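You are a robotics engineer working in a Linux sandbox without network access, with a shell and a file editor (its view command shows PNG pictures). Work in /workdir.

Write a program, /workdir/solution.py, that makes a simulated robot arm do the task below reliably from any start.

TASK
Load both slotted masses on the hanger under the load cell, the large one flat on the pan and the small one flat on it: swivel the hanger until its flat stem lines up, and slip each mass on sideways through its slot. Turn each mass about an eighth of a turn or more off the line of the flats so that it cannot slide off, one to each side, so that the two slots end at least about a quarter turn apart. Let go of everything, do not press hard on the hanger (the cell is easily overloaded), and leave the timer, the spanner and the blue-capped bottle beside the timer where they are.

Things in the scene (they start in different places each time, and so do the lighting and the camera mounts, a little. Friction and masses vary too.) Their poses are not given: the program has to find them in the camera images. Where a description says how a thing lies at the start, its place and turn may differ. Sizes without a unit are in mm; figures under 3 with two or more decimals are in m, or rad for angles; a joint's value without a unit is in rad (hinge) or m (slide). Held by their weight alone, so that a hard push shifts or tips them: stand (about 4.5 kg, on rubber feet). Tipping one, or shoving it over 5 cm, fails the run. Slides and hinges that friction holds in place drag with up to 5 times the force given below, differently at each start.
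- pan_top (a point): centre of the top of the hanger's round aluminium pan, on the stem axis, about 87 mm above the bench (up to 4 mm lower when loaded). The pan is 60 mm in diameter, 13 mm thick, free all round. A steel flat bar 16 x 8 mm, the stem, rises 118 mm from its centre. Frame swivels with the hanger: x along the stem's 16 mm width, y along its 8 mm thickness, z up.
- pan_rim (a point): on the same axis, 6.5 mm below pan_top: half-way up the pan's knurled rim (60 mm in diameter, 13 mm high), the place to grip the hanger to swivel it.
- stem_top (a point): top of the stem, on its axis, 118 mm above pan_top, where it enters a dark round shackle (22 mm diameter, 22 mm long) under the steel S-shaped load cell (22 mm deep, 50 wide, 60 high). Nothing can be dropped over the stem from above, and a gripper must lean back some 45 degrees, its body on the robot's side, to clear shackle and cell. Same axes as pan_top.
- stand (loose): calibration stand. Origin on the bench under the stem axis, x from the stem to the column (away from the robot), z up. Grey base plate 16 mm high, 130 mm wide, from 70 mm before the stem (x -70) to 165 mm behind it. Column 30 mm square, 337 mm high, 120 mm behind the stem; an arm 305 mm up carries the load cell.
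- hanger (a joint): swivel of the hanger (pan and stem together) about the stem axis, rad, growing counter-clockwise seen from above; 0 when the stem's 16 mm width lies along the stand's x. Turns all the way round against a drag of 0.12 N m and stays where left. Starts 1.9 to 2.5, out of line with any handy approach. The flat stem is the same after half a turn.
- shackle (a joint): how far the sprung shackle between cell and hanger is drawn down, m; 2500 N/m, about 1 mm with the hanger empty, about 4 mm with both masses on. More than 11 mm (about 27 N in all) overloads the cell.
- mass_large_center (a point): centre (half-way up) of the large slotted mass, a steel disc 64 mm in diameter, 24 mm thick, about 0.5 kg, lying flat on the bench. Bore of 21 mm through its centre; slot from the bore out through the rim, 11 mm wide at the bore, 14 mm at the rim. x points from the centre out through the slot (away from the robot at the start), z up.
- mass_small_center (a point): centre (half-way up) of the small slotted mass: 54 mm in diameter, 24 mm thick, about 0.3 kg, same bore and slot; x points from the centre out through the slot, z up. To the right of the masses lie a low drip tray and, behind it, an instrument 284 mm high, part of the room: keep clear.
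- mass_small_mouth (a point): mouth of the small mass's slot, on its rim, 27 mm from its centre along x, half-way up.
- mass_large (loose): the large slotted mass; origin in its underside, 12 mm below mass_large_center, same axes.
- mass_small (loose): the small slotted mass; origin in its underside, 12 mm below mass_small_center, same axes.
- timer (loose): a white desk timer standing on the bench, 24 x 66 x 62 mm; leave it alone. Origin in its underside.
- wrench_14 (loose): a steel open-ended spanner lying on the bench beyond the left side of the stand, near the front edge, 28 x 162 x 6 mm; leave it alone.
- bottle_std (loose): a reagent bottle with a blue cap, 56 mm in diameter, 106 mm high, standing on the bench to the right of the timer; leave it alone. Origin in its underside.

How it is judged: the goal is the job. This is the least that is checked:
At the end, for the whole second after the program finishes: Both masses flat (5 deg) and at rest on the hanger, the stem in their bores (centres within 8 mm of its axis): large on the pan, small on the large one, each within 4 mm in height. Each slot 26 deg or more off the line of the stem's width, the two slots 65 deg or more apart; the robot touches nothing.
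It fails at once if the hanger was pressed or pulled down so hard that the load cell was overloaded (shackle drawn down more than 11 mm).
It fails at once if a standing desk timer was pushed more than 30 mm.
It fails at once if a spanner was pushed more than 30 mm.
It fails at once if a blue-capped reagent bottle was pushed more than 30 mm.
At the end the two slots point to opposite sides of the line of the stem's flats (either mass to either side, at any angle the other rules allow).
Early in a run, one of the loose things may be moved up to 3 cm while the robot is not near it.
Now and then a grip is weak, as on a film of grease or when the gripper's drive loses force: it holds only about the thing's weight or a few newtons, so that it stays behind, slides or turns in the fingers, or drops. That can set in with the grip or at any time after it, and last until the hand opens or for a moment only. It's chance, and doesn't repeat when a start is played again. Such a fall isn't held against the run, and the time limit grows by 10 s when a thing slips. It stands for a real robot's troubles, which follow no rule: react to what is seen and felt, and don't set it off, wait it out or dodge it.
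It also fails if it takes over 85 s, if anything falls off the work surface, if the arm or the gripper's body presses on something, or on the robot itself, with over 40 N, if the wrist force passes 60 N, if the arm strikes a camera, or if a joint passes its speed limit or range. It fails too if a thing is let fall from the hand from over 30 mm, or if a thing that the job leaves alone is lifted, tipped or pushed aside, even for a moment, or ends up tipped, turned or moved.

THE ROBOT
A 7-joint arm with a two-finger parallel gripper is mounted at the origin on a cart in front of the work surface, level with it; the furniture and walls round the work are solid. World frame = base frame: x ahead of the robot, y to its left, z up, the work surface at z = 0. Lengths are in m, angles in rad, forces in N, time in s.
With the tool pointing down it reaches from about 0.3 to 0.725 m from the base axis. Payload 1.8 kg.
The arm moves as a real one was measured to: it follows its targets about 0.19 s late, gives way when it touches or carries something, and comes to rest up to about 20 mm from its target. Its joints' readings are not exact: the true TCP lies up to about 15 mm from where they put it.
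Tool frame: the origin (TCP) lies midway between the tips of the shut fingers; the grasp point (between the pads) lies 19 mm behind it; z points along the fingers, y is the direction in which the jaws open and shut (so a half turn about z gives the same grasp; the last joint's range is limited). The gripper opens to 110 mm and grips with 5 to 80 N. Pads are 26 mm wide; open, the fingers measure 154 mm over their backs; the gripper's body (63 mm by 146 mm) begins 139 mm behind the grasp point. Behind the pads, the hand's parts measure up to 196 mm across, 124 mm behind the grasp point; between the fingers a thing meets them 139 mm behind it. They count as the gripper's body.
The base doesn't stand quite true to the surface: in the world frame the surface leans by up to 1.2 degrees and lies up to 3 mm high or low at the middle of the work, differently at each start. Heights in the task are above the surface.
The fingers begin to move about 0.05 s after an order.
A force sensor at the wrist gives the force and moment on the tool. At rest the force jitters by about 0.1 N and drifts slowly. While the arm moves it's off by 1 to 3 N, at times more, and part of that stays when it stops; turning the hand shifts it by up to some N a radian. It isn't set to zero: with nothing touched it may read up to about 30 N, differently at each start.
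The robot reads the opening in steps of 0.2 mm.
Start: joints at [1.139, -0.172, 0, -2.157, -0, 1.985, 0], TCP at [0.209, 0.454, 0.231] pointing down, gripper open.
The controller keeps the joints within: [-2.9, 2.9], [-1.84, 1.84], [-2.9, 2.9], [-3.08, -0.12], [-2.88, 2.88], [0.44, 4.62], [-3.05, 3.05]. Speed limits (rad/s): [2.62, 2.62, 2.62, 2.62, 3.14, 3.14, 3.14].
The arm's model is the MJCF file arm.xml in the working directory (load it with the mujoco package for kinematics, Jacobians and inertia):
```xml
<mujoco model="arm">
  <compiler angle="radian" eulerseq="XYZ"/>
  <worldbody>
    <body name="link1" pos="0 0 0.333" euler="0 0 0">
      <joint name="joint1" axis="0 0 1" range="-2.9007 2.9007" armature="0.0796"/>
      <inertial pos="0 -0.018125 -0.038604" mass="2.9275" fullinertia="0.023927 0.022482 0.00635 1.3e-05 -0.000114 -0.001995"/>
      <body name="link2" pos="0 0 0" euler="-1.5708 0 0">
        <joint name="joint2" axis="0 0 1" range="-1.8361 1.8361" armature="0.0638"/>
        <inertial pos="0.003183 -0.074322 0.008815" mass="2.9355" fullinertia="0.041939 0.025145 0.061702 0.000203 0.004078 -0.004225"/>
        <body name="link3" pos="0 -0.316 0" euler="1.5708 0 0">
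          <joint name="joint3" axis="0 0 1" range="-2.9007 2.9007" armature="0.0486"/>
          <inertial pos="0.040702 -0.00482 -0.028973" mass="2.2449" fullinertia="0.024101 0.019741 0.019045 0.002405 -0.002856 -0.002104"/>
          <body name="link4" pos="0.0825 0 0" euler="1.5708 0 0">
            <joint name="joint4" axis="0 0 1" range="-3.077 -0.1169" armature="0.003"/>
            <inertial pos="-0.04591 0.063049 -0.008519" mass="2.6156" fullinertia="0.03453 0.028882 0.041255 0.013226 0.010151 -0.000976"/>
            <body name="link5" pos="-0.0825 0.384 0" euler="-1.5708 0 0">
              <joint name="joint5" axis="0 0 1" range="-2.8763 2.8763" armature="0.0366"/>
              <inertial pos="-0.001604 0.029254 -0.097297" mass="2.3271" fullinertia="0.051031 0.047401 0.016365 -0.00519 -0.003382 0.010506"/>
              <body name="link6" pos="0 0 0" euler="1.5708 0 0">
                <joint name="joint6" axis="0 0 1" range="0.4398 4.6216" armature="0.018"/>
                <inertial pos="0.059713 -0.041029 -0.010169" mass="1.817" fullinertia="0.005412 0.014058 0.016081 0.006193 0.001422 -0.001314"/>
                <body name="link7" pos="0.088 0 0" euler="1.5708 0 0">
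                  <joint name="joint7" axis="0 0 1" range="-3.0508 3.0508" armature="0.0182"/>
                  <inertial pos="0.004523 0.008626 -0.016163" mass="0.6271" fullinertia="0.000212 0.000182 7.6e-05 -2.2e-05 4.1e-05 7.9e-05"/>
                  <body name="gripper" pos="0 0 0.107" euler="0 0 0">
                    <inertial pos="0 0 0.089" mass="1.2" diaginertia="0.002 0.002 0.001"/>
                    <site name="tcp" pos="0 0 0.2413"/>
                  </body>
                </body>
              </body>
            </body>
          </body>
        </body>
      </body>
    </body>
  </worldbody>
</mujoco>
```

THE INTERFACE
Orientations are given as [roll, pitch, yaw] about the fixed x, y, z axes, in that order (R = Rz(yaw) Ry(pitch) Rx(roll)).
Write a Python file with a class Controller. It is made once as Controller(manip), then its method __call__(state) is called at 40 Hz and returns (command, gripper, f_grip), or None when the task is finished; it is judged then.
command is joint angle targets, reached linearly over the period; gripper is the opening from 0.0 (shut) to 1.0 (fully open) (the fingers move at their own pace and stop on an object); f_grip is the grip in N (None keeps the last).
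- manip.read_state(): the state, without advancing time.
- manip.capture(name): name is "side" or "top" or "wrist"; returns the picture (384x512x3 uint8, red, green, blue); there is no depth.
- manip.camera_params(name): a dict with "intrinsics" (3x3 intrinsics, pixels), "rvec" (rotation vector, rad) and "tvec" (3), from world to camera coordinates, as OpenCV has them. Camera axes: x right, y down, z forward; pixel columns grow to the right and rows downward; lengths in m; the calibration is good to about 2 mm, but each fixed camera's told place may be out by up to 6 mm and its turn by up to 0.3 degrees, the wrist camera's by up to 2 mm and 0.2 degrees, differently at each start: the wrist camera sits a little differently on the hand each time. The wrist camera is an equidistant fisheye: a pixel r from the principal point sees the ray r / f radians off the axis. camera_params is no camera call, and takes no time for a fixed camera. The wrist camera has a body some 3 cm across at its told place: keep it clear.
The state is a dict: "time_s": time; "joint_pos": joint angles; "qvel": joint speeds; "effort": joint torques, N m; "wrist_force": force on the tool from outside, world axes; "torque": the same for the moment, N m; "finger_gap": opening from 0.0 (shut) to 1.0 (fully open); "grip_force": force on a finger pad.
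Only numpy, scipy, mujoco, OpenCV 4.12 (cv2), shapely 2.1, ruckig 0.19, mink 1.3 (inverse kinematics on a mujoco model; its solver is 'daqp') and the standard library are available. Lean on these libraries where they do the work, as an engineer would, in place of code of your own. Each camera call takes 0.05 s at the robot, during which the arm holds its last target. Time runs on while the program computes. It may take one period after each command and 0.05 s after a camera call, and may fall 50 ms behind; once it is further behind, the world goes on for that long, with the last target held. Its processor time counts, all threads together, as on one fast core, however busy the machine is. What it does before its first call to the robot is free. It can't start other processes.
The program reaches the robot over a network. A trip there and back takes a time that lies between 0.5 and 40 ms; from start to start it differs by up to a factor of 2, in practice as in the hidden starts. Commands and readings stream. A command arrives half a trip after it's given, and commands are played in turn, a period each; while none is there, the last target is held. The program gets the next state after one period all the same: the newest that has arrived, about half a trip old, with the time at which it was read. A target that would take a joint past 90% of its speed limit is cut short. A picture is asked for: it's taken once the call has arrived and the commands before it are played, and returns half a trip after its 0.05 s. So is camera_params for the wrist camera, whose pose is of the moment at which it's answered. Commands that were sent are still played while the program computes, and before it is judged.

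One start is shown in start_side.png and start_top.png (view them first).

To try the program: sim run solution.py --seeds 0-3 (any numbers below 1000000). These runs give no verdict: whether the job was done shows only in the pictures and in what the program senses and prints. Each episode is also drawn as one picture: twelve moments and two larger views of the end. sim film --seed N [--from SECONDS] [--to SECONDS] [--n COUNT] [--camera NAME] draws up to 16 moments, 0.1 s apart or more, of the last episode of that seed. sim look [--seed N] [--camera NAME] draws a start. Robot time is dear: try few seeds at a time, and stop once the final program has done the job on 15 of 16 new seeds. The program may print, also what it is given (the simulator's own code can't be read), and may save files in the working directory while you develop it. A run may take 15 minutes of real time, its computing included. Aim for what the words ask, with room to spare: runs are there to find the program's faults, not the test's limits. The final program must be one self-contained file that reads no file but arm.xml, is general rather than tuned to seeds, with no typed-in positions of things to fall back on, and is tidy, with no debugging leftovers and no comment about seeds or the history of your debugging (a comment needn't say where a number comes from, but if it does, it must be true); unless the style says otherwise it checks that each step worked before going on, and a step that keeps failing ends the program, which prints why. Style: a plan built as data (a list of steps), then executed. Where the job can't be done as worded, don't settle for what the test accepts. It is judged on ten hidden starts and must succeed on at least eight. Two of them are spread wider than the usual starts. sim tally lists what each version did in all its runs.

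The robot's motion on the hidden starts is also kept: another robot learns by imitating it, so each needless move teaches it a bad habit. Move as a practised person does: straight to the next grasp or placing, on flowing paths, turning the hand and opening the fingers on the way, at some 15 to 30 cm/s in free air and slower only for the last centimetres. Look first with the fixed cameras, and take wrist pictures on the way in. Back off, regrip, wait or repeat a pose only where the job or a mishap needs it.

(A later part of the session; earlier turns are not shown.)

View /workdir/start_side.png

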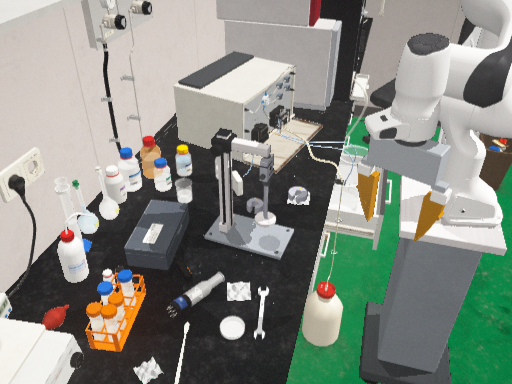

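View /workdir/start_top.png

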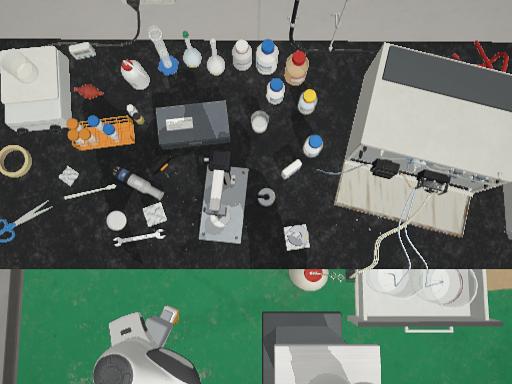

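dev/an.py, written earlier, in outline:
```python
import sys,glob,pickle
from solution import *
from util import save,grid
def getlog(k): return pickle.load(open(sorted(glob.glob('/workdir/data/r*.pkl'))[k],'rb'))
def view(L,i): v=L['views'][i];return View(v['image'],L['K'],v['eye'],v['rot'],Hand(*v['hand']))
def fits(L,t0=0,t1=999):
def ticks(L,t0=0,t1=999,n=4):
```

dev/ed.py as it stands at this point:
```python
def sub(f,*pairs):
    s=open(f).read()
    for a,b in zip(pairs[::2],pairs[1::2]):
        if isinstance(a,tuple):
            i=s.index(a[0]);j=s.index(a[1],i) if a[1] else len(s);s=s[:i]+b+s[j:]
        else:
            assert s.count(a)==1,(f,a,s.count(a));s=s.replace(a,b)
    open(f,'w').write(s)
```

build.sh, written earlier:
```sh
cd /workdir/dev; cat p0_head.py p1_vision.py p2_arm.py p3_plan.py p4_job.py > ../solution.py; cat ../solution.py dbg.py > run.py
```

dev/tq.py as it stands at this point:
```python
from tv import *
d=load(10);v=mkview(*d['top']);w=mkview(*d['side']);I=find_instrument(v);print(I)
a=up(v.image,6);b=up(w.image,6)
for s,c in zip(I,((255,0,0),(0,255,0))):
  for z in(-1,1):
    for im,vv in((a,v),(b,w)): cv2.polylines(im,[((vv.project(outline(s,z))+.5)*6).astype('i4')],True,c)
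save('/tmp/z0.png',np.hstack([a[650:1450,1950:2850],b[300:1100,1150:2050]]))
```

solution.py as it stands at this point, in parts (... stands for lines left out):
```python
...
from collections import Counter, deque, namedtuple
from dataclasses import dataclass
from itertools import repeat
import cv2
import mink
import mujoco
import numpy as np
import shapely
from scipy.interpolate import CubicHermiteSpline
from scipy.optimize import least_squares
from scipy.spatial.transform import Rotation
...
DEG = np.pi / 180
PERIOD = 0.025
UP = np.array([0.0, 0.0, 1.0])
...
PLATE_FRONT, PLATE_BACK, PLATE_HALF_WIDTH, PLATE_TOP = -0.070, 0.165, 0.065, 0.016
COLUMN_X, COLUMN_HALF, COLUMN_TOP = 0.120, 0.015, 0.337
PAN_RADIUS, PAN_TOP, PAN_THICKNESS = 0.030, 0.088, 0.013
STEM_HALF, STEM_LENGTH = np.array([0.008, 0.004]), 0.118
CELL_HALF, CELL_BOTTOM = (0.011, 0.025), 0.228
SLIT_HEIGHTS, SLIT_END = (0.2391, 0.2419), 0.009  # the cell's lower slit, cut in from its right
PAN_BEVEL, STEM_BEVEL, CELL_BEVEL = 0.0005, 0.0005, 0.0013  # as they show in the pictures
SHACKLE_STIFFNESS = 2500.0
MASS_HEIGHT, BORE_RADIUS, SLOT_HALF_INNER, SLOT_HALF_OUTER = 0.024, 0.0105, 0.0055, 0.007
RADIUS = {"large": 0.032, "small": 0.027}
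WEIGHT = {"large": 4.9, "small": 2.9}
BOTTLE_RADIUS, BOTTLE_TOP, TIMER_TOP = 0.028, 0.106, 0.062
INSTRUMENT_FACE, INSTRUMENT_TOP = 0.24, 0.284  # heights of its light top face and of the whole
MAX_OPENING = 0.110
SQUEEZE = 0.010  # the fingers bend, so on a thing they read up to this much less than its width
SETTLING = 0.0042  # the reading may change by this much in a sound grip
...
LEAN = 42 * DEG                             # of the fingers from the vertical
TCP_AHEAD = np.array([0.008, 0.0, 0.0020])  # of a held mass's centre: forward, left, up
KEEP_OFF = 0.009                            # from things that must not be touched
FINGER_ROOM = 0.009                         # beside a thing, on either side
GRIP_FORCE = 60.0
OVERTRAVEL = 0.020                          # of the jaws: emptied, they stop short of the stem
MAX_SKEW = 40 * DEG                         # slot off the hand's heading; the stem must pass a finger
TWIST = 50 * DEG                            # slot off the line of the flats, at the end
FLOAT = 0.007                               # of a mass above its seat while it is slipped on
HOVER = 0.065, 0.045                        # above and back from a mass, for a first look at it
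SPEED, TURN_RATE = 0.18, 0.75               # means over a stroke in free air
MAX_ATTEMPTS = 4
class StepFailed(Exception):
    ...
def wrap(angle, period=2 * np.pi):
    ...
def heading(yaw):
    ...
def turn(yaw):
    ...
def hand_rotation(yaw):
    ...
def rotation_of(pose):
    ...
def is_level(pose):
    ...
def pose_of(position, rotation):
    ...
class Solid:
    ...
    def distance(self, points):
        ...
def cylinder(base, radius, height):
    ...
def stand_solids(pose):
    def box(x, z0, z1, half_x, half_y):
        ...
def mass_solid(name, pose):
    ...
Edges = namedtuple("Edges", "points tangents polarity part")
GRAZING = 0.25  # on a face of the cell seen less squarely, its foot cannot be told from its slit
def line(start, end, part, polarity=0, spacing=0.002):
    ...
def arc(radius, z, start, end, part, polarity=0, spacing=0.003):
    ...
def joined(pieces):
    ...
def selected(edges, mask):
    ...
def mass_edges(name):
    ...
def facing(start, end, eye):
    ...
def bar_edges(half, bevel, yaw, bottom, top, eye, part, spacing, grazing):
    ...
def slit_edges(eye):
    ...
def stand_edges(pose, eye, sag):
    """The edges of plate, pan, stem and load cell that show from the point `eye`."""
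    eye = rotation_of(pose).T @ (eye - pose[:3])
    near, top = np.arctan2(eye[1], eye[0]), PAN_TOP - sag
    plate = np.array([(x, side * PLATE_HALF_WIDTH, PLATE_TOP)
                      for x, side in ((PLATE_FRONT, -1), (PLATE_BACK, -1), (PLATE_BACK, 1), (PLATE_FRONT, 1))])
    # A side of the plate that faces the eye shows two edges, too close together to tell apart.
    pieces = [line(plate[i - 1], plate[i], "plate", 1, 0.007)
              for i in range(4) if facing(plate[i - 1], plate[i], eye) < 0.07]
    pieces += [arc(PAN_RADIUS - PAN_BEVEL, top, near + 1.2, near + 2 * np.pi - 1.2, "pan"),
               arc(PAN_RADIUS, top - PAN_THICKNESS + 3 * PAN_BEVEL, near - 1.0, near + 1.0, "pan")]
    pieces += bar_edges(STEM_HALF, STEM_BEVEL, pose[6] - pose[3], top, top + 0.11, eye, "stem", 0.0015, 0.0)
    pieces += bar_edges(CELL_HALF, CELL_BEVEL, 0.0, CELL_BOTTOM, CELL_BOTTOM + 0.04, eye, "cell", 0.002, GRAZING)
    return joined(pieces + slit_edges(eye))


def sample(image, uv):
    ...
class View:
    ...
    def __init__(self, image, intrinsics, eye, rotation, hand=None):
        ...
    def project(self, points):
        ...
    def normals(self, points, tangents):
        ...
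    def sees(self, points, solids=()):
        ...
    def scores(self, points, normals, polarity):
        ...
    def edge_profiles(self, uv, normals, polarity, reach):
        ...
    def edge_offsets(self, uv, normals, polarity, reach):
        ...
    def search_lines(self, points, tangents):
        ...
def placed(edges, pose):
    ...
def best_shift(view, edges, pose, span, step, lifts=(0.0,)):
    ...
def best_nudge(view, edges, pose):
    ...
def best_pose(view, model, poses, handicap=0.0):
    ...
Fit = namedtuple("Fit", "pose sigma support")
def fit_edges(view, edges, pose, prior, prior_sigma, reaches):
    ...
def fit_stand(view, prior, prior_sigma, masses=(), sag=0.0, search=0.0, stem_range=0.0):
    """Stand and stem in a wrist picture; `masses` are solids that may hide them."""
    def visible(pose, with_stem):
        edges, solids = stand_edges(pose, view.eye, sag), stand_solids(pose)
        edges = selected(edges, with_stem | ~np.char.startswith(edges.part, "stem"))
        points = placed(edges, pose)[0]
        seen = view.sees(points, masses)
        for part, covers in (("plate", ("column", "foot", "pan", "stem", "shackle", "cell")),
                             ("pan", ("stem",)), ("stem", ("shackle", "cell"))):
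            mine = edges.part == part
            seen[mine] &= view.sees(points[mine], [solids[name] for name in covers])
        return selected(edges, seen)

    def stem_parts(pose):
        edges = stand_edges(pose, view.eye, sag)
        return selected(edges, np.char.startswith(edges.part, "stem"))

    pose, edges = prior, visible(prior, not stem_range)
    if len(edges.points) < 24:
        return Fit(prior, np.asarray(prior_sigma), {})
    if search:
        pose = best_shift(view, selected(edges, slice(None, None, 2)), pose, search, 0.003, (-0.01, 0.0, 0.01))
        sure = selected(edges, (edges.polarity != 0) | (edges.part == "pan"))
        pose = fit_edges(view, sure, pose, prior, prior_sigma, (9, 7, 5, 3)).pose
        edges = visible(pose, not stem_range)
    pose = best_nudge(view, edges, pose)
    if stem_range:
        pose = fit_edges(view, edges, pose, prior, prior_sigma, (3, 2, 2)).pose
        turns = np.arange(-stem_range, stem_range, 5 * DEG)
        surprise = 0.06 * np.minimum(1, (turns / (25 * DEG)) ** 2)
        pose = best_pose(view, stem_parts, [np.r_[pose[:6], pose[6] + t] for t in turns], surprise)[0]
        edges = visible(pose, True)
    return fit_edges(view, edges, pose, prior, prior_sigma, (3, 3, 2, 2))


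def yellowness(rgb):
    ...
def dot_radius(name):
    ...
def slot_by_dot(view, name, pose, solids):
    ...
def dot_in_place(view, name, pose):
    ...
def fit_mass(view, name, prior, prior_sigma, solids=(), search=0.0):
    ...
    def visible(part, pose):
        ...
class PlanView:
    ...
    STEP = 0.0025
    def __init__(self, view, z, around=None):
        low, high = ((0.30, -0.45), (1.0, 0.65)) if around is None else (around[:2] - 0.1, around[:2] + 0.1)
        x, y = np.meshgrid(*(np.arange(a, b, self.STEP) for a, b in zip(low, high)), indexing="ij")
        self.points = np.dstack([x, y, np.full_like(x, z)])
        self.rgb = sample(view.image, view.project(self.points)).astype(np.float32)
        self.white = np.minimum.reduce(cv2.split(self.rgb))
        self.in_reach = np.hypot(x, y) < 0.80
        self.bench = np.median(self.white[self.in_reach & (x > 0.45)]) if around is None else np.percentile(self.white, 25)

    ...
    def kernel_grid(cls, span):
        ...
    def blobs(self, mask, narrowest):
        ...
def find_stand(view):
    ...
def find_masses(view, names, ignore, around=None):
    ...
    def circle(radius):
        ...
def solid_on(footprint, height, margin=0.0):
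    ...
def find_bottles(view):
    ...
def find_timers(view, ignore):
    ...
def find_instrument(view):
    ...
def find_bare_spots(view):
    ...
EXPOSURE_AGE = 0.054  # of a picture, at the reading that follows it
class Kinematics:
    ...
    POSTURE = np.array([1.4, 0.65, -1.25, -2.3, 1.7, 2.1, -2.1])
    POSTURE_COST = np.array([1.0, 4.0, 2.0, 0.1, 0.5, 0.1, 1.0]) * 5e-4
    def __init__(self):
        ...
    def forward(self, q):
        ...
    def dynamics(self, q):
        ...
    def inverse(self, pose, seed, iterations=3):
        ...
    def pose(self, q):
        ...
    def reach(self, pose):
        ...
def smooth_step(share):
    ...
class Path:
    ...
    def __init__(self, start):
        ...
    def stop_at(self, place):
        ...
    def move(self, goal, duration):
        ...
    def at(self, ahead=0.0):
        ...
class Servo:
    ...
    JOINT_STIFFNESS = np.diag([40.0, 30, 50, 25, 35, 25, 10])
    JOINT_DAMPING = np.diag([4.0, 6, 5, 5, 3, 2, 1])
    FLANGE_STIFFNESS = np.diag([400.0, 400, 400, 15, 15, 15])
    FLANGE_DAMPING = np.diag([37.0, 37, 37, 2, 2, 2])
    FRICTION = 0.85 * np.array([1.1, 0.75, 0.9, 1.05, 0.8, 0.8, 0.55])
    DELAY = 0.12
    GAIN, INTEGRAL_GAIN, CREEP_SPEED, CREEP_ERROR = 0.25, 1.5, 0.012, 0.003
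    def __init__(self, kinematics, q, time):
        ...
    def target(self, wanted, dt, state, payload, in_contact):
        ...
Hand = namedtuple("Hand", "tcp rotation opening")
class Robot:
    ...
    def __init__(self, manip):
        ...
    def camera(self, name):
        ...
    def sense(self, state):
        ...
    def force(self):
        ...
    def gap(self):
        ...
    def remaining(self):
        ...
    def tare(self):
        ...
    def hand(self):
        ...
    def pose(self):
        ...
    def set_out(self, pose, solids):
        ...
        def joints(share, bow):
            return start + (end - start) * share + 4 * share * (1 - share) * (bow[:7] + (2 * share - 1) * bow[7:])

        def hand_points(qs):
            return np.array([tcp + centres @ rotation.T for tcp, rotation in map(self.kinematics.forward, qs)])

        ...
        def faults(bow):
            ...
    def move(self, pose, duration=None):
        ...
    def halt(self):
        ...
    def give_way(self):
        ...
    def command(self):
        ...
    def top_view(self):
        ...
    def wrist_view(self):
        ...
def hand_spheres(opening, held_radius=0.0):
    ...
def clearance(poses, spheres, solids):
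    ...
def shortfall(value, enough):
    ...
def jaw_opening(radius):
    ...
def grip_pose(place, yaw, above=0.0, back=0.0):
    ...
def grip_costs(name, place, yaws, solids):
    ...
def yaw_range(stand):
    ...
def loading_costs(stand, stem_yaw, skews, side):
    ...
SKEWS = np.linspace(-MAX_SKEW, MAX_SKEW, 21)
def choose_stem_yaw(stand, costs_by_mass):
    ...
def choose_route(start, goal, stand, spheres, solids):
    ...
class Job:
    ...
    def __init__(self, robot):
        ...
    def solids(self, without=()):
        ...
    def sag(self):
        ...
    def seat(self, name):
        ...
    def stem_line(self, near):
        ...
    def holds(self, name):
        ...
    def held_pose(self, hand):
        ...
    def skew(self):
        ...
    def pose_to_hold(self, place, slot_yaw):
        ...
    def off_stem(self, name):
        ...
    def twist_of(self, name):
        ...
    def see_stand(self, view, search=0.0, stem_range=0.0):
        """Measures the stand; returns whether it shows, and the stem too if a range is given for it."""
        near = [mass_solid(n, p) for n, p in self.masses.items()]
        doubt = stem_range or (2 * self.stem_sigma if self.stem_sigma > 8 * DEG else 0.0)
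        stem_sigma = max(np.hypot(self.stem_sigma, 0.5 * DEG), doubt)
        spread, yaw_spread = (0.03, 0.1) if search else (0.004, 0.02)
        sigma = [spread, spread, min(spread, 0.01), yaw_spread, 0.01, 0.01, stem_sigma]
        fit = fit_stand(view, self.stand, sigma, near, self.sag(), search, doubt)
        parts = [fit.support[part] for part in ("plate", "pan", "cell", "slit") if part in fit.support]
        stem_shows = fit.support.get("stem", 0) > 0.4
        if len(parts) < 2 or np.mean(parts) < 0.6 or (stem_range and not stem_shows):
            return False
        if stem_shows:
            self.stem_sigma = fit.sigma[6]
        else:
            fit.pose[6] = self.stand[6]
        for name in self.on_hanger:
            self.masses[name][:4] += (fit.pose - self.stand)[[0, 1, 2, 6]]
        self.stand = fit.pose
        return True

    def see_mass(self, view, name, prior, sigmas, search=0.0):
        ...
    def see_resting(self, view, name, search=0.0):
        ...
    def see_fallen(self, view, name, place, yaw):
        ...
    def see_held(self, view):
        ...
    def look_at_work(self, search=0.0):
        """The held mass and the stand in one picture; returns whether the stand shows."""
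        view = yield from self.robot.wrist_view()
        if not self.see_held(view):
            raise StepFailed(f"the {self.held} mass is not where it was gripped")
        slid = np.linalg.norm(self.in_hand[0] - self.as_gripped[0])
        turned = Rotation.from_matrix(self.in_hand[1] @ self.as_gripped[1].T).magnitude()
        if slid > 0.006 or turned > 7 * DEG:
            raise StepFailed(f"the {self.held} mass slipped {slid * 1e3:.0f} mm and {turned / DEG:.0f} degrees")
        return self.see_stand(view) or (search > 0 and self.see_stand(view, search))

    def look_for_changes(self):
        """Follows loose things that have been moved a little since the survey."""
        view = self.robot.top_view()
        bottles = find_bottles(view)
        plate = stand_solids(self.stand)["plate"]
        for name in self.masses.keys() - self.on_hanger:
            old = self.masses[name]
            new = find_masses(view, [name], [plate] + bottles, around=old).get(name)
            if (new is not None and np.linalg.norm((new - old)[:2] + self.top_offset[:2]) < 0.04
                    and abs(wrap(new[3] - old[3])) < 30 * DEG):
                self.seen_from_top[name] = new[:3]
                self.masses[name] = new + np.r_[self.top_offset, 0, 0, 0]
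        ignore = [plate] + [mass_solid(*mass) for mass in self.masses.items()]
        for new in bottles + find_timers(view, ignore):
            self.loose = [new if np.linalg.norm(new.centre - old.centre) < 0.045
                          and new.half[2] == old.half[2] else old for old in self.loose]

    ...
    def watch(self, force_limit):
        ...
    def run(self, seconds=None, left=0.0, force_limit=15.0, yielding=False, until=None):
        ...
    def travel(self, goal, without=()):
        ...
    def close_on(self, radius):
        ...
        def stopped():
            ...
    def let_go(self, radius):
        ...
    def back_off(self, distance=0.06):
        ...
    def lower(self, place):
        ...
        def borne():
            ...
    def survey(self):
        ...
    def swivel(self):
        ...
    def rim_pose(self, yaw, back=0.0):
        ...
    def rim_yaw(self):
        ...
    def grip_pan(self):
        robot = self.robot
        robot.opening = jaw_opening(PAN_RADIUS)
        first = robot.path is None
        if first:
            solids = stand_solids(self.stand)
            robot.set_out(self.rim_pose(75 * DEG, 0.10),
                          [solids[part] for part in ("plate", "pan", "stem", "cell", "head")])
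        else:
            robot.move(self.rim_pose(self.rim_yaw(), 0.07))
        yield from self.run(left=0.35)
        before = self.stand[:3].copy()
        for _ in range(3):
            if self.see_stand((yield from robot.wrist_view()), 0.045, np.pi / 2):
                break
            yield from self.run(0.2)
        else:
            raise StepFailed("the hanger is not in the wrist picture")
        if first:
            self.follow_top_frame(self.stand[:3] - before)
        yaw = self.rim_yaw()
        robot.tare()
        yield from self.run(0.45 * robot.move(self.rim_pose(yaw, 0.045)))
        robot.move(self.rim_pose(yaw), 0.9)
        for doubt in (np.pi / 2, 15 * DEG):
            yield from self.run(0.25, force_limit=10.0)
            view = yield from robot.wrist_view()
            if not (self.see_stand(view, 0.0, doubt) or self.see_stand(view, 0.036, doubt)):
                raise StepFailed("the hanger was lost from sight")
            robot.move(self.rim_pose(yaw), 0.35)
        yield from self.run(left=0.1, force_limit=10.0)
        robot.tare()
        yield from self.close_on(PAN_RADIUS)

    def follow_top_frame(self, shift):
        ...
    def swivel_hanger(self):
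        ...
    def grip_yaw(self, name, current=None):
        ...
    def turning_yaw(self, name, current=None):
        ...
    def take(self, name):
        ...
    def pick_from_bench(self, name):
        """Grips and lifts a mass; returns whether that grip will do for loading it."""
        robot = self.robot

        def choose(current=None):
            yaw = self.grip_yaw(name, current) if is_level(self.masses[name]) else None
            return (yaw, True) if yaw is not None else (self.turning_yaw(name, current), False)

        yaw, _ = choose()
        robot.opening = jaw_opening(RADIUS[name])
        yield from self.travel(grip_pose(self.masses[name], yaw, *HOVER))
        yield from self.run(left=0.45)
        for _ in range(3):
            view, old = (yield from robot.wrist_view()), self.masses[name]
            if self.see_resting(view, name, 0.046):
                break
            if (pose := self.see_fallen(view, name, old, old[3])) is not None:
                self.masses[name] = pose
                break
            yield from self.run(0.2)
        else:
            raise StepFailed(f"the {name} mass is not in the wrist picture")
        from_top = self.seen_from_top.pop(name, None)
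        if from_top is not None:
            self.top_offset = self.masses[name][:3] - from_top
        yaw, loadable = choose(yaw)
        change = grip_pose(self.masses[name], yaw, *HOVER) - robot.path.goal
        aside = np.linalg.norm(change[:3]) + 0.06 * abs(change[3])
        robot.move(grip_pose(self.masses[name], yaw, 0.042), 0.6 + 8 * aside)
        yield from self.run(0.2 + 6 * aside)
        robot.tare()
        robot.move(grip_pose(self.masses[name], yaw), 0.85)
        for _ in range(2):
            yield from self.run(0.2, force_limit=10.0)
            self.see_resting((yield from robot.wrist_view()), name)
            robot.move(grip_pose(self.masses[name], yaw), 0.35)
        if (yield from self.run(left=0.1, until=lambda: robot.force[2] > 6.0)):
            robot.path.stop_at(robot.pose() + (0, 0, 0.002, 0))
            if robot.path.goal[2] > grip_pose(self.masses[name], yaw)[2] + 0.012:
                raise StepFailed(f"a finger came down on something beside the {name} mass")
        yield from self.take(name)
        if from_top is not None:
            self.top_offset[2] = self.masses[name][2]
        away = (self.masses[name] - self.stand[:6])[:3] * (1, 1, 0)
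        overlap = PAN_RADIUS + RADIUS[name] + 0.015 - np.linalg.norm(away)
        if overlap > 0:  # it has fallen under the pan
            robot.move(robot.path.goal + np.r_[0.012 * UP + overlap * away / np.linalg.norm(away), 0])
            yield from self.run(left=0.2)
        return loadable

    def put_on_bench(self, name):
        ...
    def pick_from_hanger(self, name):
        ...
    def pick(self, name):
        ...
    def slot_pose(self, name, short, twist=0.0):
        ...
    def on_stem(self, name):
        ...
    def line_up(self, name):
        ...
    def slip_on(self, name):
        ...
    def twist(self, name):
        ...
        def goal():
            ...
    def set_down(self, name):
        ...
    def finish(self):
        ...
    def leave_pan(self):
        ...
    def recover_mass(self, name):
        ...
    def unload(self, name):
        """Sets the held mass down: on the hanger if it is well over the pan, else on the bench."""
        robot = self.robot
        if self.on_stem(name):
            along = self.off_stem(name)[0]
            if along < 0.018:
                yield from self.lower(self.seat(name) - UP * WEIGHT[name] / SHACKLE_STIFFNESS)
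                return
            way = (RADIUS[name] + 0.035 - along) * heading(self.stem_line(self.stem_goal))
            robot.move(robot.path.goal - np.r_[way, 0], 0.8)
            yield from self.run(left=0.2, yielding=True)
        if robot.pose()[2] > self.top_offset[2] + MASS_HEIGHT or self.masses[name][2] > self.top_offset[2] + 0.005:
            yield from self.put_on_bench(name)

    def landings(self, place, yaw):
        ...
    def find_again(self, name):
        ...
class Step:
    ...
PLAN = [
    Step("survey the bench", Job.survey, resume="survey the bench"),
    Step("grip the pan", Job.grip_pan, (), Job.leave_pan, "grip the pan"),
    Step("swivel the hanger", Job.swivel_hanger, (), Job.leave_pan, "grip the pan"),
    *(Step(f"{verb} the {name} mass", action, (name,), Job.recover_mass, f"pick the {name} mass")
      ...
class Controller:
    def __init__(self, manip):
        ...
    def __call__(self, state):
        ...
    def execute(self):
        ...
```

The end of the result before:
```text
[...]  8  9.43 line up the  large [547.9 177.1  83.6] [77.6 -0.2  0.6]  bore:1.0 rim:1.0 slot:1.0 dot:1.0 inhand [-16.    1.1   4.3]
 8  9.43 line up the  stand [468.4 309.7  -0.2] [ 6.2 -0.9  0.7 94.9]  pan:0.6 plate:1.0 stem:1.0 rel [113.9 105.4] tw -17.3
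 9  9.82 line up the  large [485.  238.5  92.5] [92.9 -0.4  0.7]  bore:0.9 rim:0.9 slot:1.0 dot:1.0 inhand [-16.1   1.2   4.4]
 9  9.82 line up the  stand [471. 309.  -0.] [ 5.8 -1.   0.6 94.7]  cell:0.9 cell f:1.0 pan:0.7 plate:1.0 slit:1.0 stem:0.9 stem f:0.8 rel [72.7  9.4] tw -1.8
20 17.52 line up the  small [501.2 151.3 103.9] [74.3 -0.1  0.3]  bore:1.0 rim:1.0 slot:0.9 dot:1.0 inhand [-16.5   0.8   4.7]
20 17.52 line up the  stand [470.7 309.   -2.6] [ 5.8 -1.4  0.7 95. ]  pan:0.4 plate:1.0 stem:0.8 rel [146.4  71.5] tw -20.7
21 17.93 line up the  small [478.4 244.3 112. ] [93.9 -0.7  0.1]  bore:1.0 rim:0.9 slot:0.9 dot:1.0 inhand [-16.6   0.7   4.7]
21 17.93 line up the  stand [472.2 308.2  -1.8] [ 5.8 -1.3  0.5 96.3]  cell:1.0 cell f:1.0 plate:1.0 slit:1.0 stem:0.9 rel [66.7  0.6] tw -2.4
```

```bash
cd /workdir/dev; python - <<'E'
from an import *
rows=[]
for k in (-1,-2):
    L=getlog(k);T=L['ticks'];t=np.array([x['st']['time_s'] for x in T]);K=Kinematics();P=np.array([K.forward(x['st']['joint_pos'])[0] for x in T])
    v=np.array([np.linalg.norm(K.dynamics(x['st']['joint_pos'])[1][:3]@x['st']['qvel']) for x in T]);w=np.array([np.linalg.norm(K.dynamics(x['st']['joint_pos'])[1][3:]@x['st']['qvel']) for x in T])
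    im=np.full((400,1900,3),255,np.uint8);X=t*72
    for y in (.1,.2,.3,.4): cv2.line(im,(0,int(390-y*800)),(1900,int(390-y*800)),(220,220,220))
    for a,n in L['steps']: cv2.line(im,(int(a*72),0),(int(a*72),400),(200,200,200));cv2.putText(im,n[:7],(int(a*72),15),0,.5,(0,0,0))
    cv2.polylines(im,[np.c_[X,390-v*800].astype(np.int32)],False,(0,0,220),2);cv2.polylines(im,[np.c_[X,390-w*200].astype(np.int32)],False,(0,160,0));rows.append(im)
save('/tmp/z0.png',np.vstack(rows))
E
cd ..; awk 'length>110{print FILENAME": "FNR": "length}' solution.py; python - <<'E'
import ast,re
s=open('/workdir/solution.py').read();t=ast.parse(s)
names=set()
for n in ast.walk(t):
    if isinstance(n,(ast.FunctionDef,ast.ClassDef)): names.add(n.name)
    if isinstance(n,ast.Name) and isinstance(n.ctx,ast.Store): names.add(n.id)
    if isinstance(n,ast.Attribute) and isinstance(n.ctx,ast.Store): names.add(n.attr)
    if isinstance(n,ast.alias): names.add(n.asname or n.name)
print([n for n in names if len(re.findall(r'\b'+n+r'\b',s))<2])
for f in ast.walk(t):
    if isinstance(f,ast.FunctionDef):
        used={n.id for n in ast.walk(f) if isinstance(n,ast.Name) and isinstance(n.ctx,ast.Load)}
        st={n.id for n in ast.walk(f) if isinstance(n,ast.Name) and isinstance(n.ctx,ast.Store)}|{a.arg for a in f.args.args}
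        if st-used-{'_','self'}: print(f.name,st-used-{'_','self'})
E
grep -n -i "seed" solution.py
```

View /tmp/z0.png

```text
solution.py: 227: 111
solution.py: 234: 113
solution.py: 421: 111
solution.py: 511: 123
solution.py: 843: 114
solution.py: 846: 111
solution.py: 1156: 112
solution.py: 1629: 115
['__call__']
692:    def inverse(self, pose, seed, iterations=3):
693:        self.configuration.update(seed)
Traceback (most recent call last):
  File "<stdin>", line 4, in <module>
  File "/workdir/solution.py", line 667, in __init__
    self.model = mujoco.MjModel.from_xml_path("arm.xml")
                 ~~~~~~~~~~~~~~~~~~~~~~~~~~~~^^^^^^^^^^^
ValueError: ParseXML: Error opening file 'arm.xml'
```

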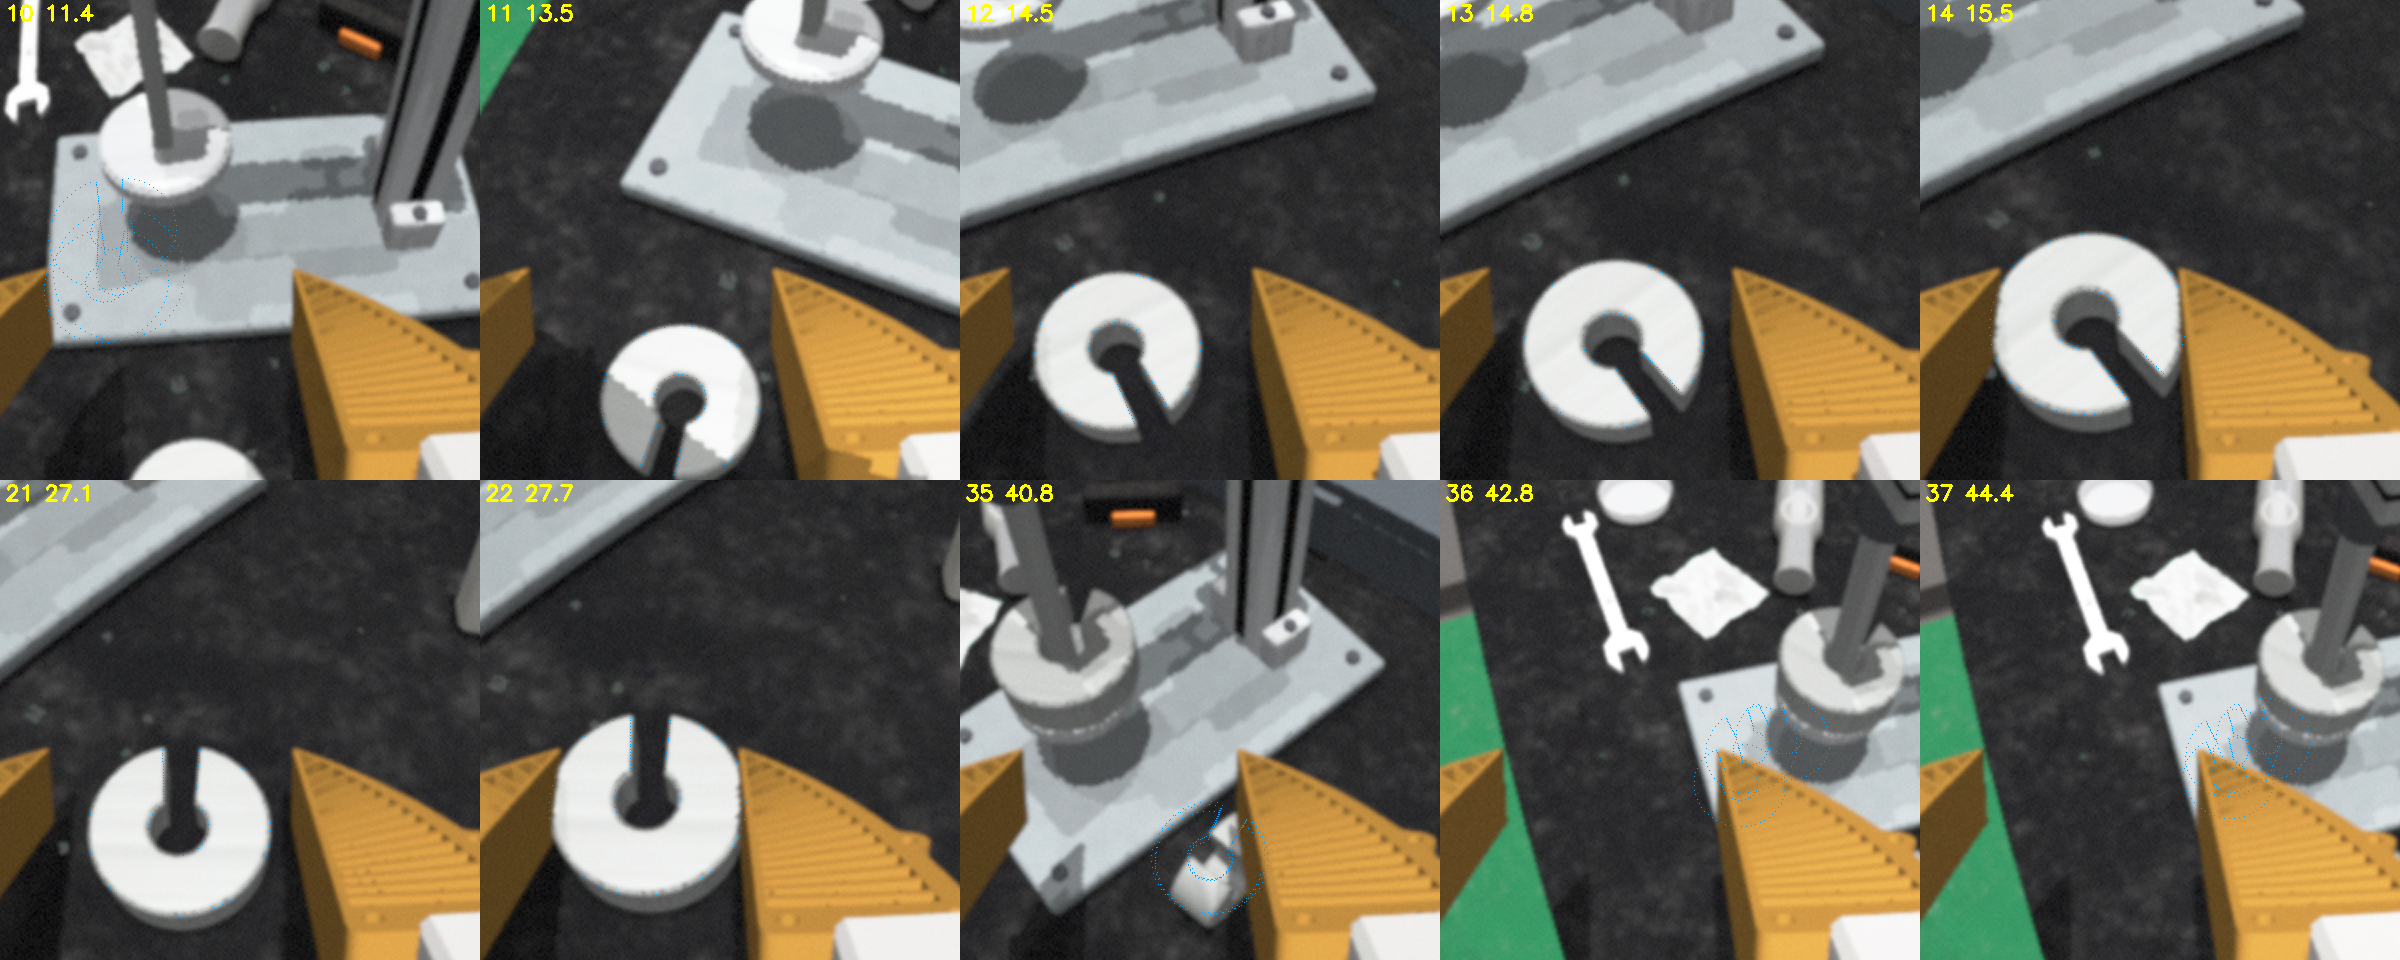

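```bash
cd /workdir; cat > dev/spd.py <<'E'
from an import *
rows=[]
for k in (-1,-2):
    L=getlog(k);T=L['ticks'];t=np.array([x['st']['time_s'] for x in T]);K=Kinematics()
    V=np.array([K.dynamics(x['st']['joint_pos'])[1]@x['st']['qvel'] for x in T]);v=np.linalg.norm(V[:,:3],axis=1);w=np.linalg.norm(V[:,3:],axis=1)
    im=np.full((450,1900,3),255,np.uint8);X=t*72
    for y in (.1,.2,.3,.4,.5): cv2.line(im,(0,int(440-y*800)),(1900,int(440-y*800)),(220,220,220))
    for a,n in L['steps']: cv2.line(im,(int(a*72),0),(int(a*72),450),(200,200,200));cv2.putText(im,n[:7],(int(a*72),15),0,.5,(0,0,0))
    cv2.polylines(im,[np.c_[X,440-v*800].astype(np.int32)],False,(0,0,220),2);cv2.polylines(im,[np.c_[X,440-w*200].astype(np.int32)],False,(0,160,0));rows.append(im)
save('/tmp/z0.png',np.vstack(rows))
E
python dev/spd.py
```

View /tmp/z0.png

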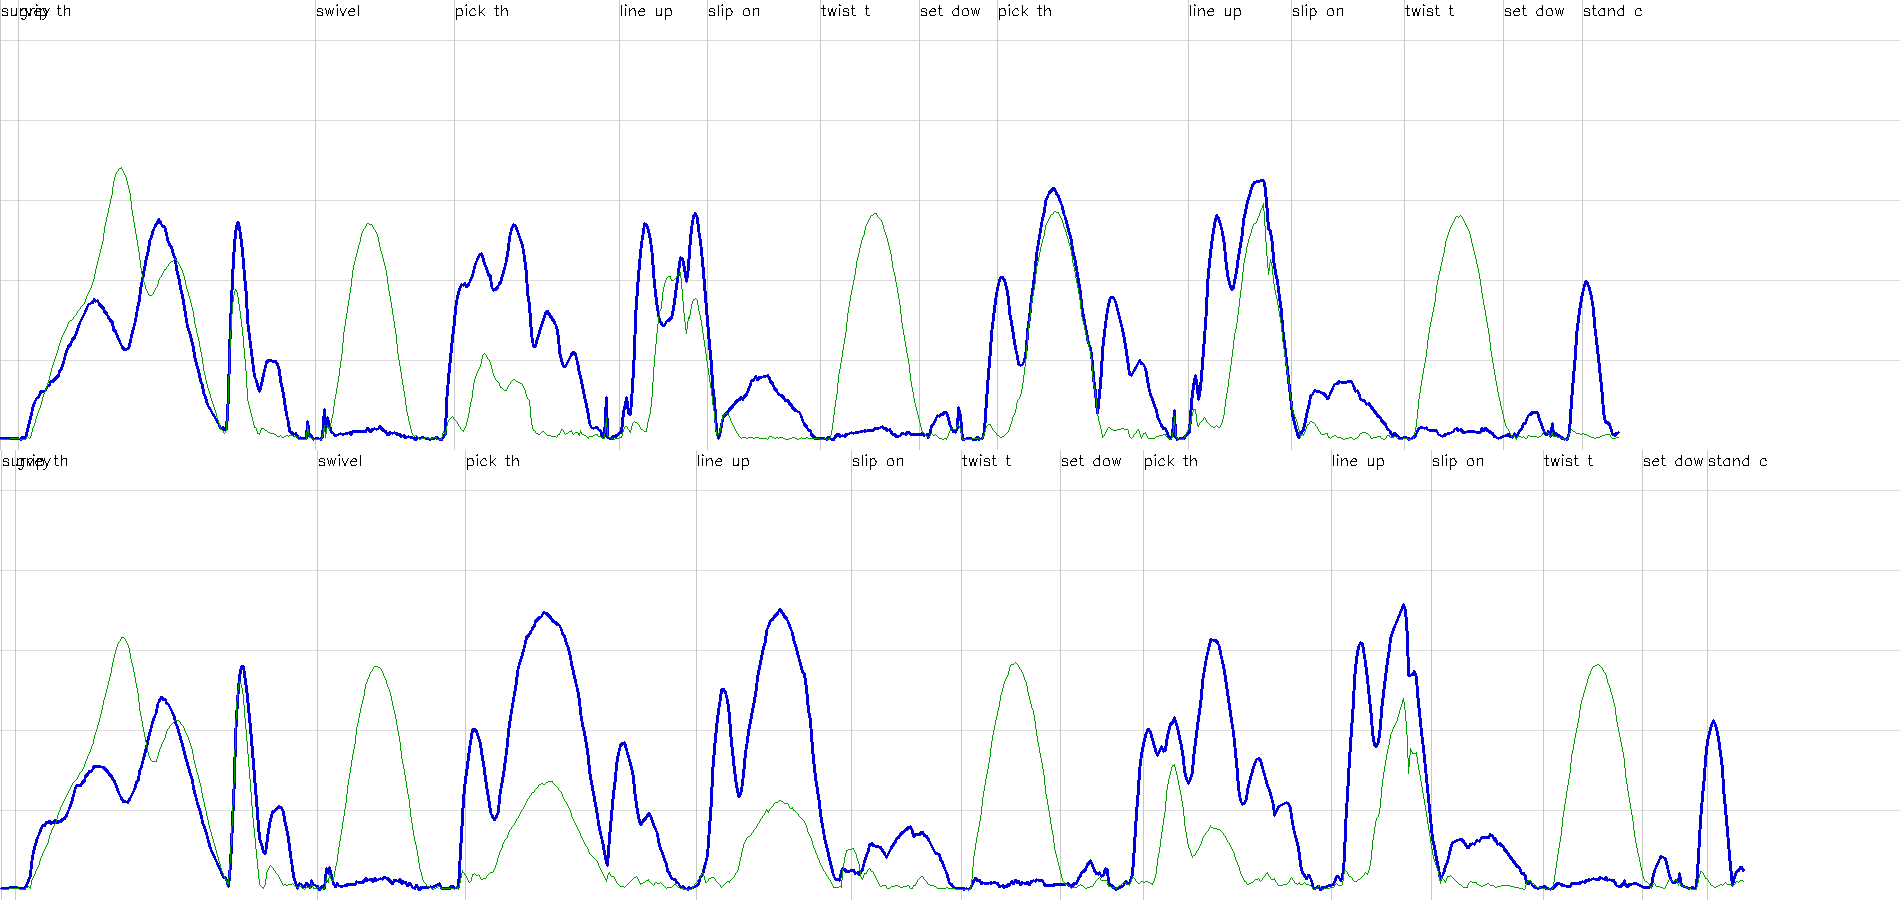

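```bash
cd /workdir; for n in 227 234 421 511 843 846 1156 1629; do sed -n ${n}p solution.py; done; cd dev; python - <<'E'
from ed import sub
import glob
def anysub(a,b):
    fs=[f for f in sorted(glob.glob('p[0-4]_*.py')) if a in open(f).read()];assert len(fs)==1,(a,fs);sub(fs[0],a,b)
anysub('def inverse(self, pose, seed, iterations=3):\n        self.configuration.update(seed)','def inverse(self, pose, guess, iterations=3):\n        self.configuration.update(guess)')
anysub('''        yield from self.run(left=0.35)
        before =''','''        yield from self.run(left=0.65)
        before =''')
anysub('''        yield from self.run(0.45 * robot.move(self.rim_pose(yaw, 0.045)))
''','''        robot.move(self.rim_pose(yaw, 0.045), 0.8)
        yield from self.run(0.4)
''')
anysub('''    plate = np.array([(x, side * PLATE_HALF_WIDTH, PLATE_TOP)
                      for x, side in ((PLATE_FRONT, -1), (PLATE_BACK, -1), (PLATE_BACK, 1), (PLATE_FRONT, 1))])
''','''    plate = np.c_[(PLATE_FRONT, PLATE_BACK, PLATE_BACK, PLATE_FRONT),
                  PLATE_HALF_WIDTH * np.array([-1, -1, 1, 1]), np.full(4, PLATE_TOP)]
''')
anysub('''        pose = best_shift(view, selected(edges, slice(None, None, 2)), pose, search, 0.003, (-0.01, 0.0, 0.01))
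''','''        sparse = selected(edges, slice(None, None, 2))
        pose = best_shift(view, sparse, pose, search, 0.003, (-0.01, 0.0, 0.01))
''')
anysub('''        self.bench = np.median(self.white[self.in_reach & (x > 0.45)]) if around is None else np.percentile(self.white, 25)
''','''        self.bench = (np.median(self.white[self.in_reach & (x > 0.45)]) if around is None
                      else np.percentile(self.white, 25))
''')
anysub('''            return start + (end - start) * share + 4 * share * (1 - share) * (bow[:7] + (2 * share - 1) * bow[7:])
''','''            aside = bow[:7] + (2 * share - 1) * bow[7:]
            return start + (end - start) * share + 4 * share * (1 - share) * aside
''')
anysub('''            return np.array([tcp + centres @ rotation.T for tcp, rotation in map(self.kinematics.forward, qs)])
''','''            return np.array([tcp + centres @ hand.T for tcp, hand in map(self.kinematics.forward, qs)])
''')
anysub('''            raise StepFailed(f"the {self.held} mass slipped {slid * 1e3:.0f} mm and {turned / DEG:.0f} degrees")
''','''            raise StepFailed(f"the {self.held} mass slid {slid * 1e3:.0f} mm, {turned / DEG:.0f} degrees")
''')
anysub('''        if robot.pose()[2] > self.top_offset[2] + MASS_HEIGHT or self.masses[name][2] > self.top_offset[2] + 0.005:
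''','''        bench = self.top_offset[2]
        if robot.pose()[2] > bench + MASS_HEIGHT or self.masses[name][2] > bench + 0.005:
''')
anysub('"""Grips and lifts a mass; returns whether','"""Grips a mass; returns whether')
anysub('"""Measures the stand; returns whether it shows, and the stem too if a range is given for it."""','"""Measures the stand; returns whether it shows (with the stem, if that is to be searched for)."""')
anysub('"""Follows loose things that have been moved a little since the survey."""','"""Follows masses, timer and bottles that have been moved a little since the survey."""')
E
cd ..; sh dev/build.sh; awk 'length>110{print FNR": "$0}' solution.py; sed -n 205,250p solution.py
```

```text
                      for x, side in ((PLATE_FRONT, -1), (PLATE_BACK, -1), (PLATE_BACK, 1), (PLATE_FRONT, 1))])
    pieces += bar_edges(CELL_HALF, CELL_BEVEL, 0.0, CELL_BOTTOM, CELL_BOTTOM + 0.04, eye, "cell", 0.002, GRAZING)
        pose = best_shift(view, selected(edges, slice(None, None, 2)), pose, search, 0.003, (-0.01, 0.0, 0.01))
        self.bench = np.median(self.white[self.in_reach & (x > 0.45)]) if around is None else np.percentile(self.white, 25)
            return start + (end - start) * share + 4 * share * (1 - share) * (bow[:7] + (2 * share - 1) * bow[7:])
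            return np.array([tcp + centres @ rotation.T for tcp, rotation in map(self.kinematics.forward, qs)])
            raise StepFailed(f"the {self.held} mass slipped {slid * 1e3:.0f} mm and {turned / DEG:.0f} degrees")
        if robot.pose()[2] > self.top_offset[2] + MASS_HEIGHT or self.masses[name][2] > self.top_offset[2] + 0.005:
234:     pieces += bar_edges(CELL_HALF, CELL_BEVEL, 0.0, CELL_BOTTOM, CELL_BOTTOM + 0.04, eye, "cell", 0.002, GRAZING)
    feet = [line(corners[i - 1], corners[i], part + " foot", 0, spacing)
            for i in range(0, 8, 2) if squareness[i] > grazing]
    return feet + [line(corners[i], corners[i] + UP * (top - bottom), part, 0, 2.5 * spacing)
                   for i in range(8) if shows[i] != shows[(i + 1) % 8]]


def slit_edges(eye):
    """Both edges of the dark slit in the load cell, on the faces that show."""
    x, y = CELL_HALF
    inset = 2 * CELL_BEVEL
    faces = np.array([[(-x, SLIT_END), (-x, inset - y)], [(inset - x, -y), (x - inset, -y)],
                      [(x, inset - y), (x, SLIT_END)]])
    return [line(*np.c_[face, (z, z)], "slit", polarity, 0.003)
            for face in faces if facing(*np.c_[face, SLIT_HEIGHTS], eye) > GRAZING
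            for z, polarity in zip(SLIT_HEIGHTS, (-1, 1))]


def stand_edges(pose, eye, sag):
    """The edges of plate, pan, stem and load cell that show from the point `eye`."""
    eye = rotation_of(pose).T @ (eye - pose[:3])
    near, top = np.arctan2(eye[1], eye[0]), PAN_TOP - sag
    plate = np.c_[(PLATE_FRONT, PLATE_BACK, PLATE_BACK, PLATE_FRONT),
                  PLATE_HALF_WIDTH * np.array([-1, -1, 1, 1]), np.full(4, PLATE_TOP)]
    # A side of the plate that faces the eye shows two edges, too close together to tell apart.
    pieces = [line(plate[i - 1], plate[i], "plate", 1, 0.007)
              for i in range(4) if facing(plate[i - 1], plate[i], eye) < 0.07]
    pieces += [arc(PAN_RADIUS - PAN_BEVEL, top, near + 1.2, near + 2 * np.pi - 1.2, "pan"),
               arc(PAN_RADIUS, top - PAN_THICKNESS + 3 * PAN_BEVEL, near - 1.0, near + 1.0, "pan")]
    pieces += bar_edges(STEM_HALF, STEM_BEVEL, pose[6] - pose[3], top, top + 0.11, eye, "stem", 0.0015, 0.0)
    pieces += bar_edges(CELL_HALF, CELL_BEVEL, 0.0, CELL_BOTTOM, CELL_BOTTOM + 0.04, eye, "cell", 0.002, GRAZING)
    return joined(pieces + slit_edges(eye))


def sample(image, uv):
    """Bilinear look-up at an array of pixel positions."""
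    flat = uv.reshape(-1, uv.shape[-2], 2).astype(np.float32)
    return cv2.remap(image, flat, None, cv2.INTER_LINEAR).reshape(uv.shape[:-1] + image.shape[2:])


class View:
    """A picture and the camera that took it. `hand` is (TCP, rotation, opening) for the wrist."""

    def __init__(self, image, intrinsics, eye, rotation, hand=None):
        self.image, self.eye, self.rotation, self.hand = image, eye, rotation, hand
        self.focal, self.centre = intrinsics[0, 0], intrinsics[:2, 2]
        self.grey = cv2.GaussianBlur(image.astype(np.float32) @ np.float32([1, 1, 1]) / 3, (0, 0), 0.6)
```

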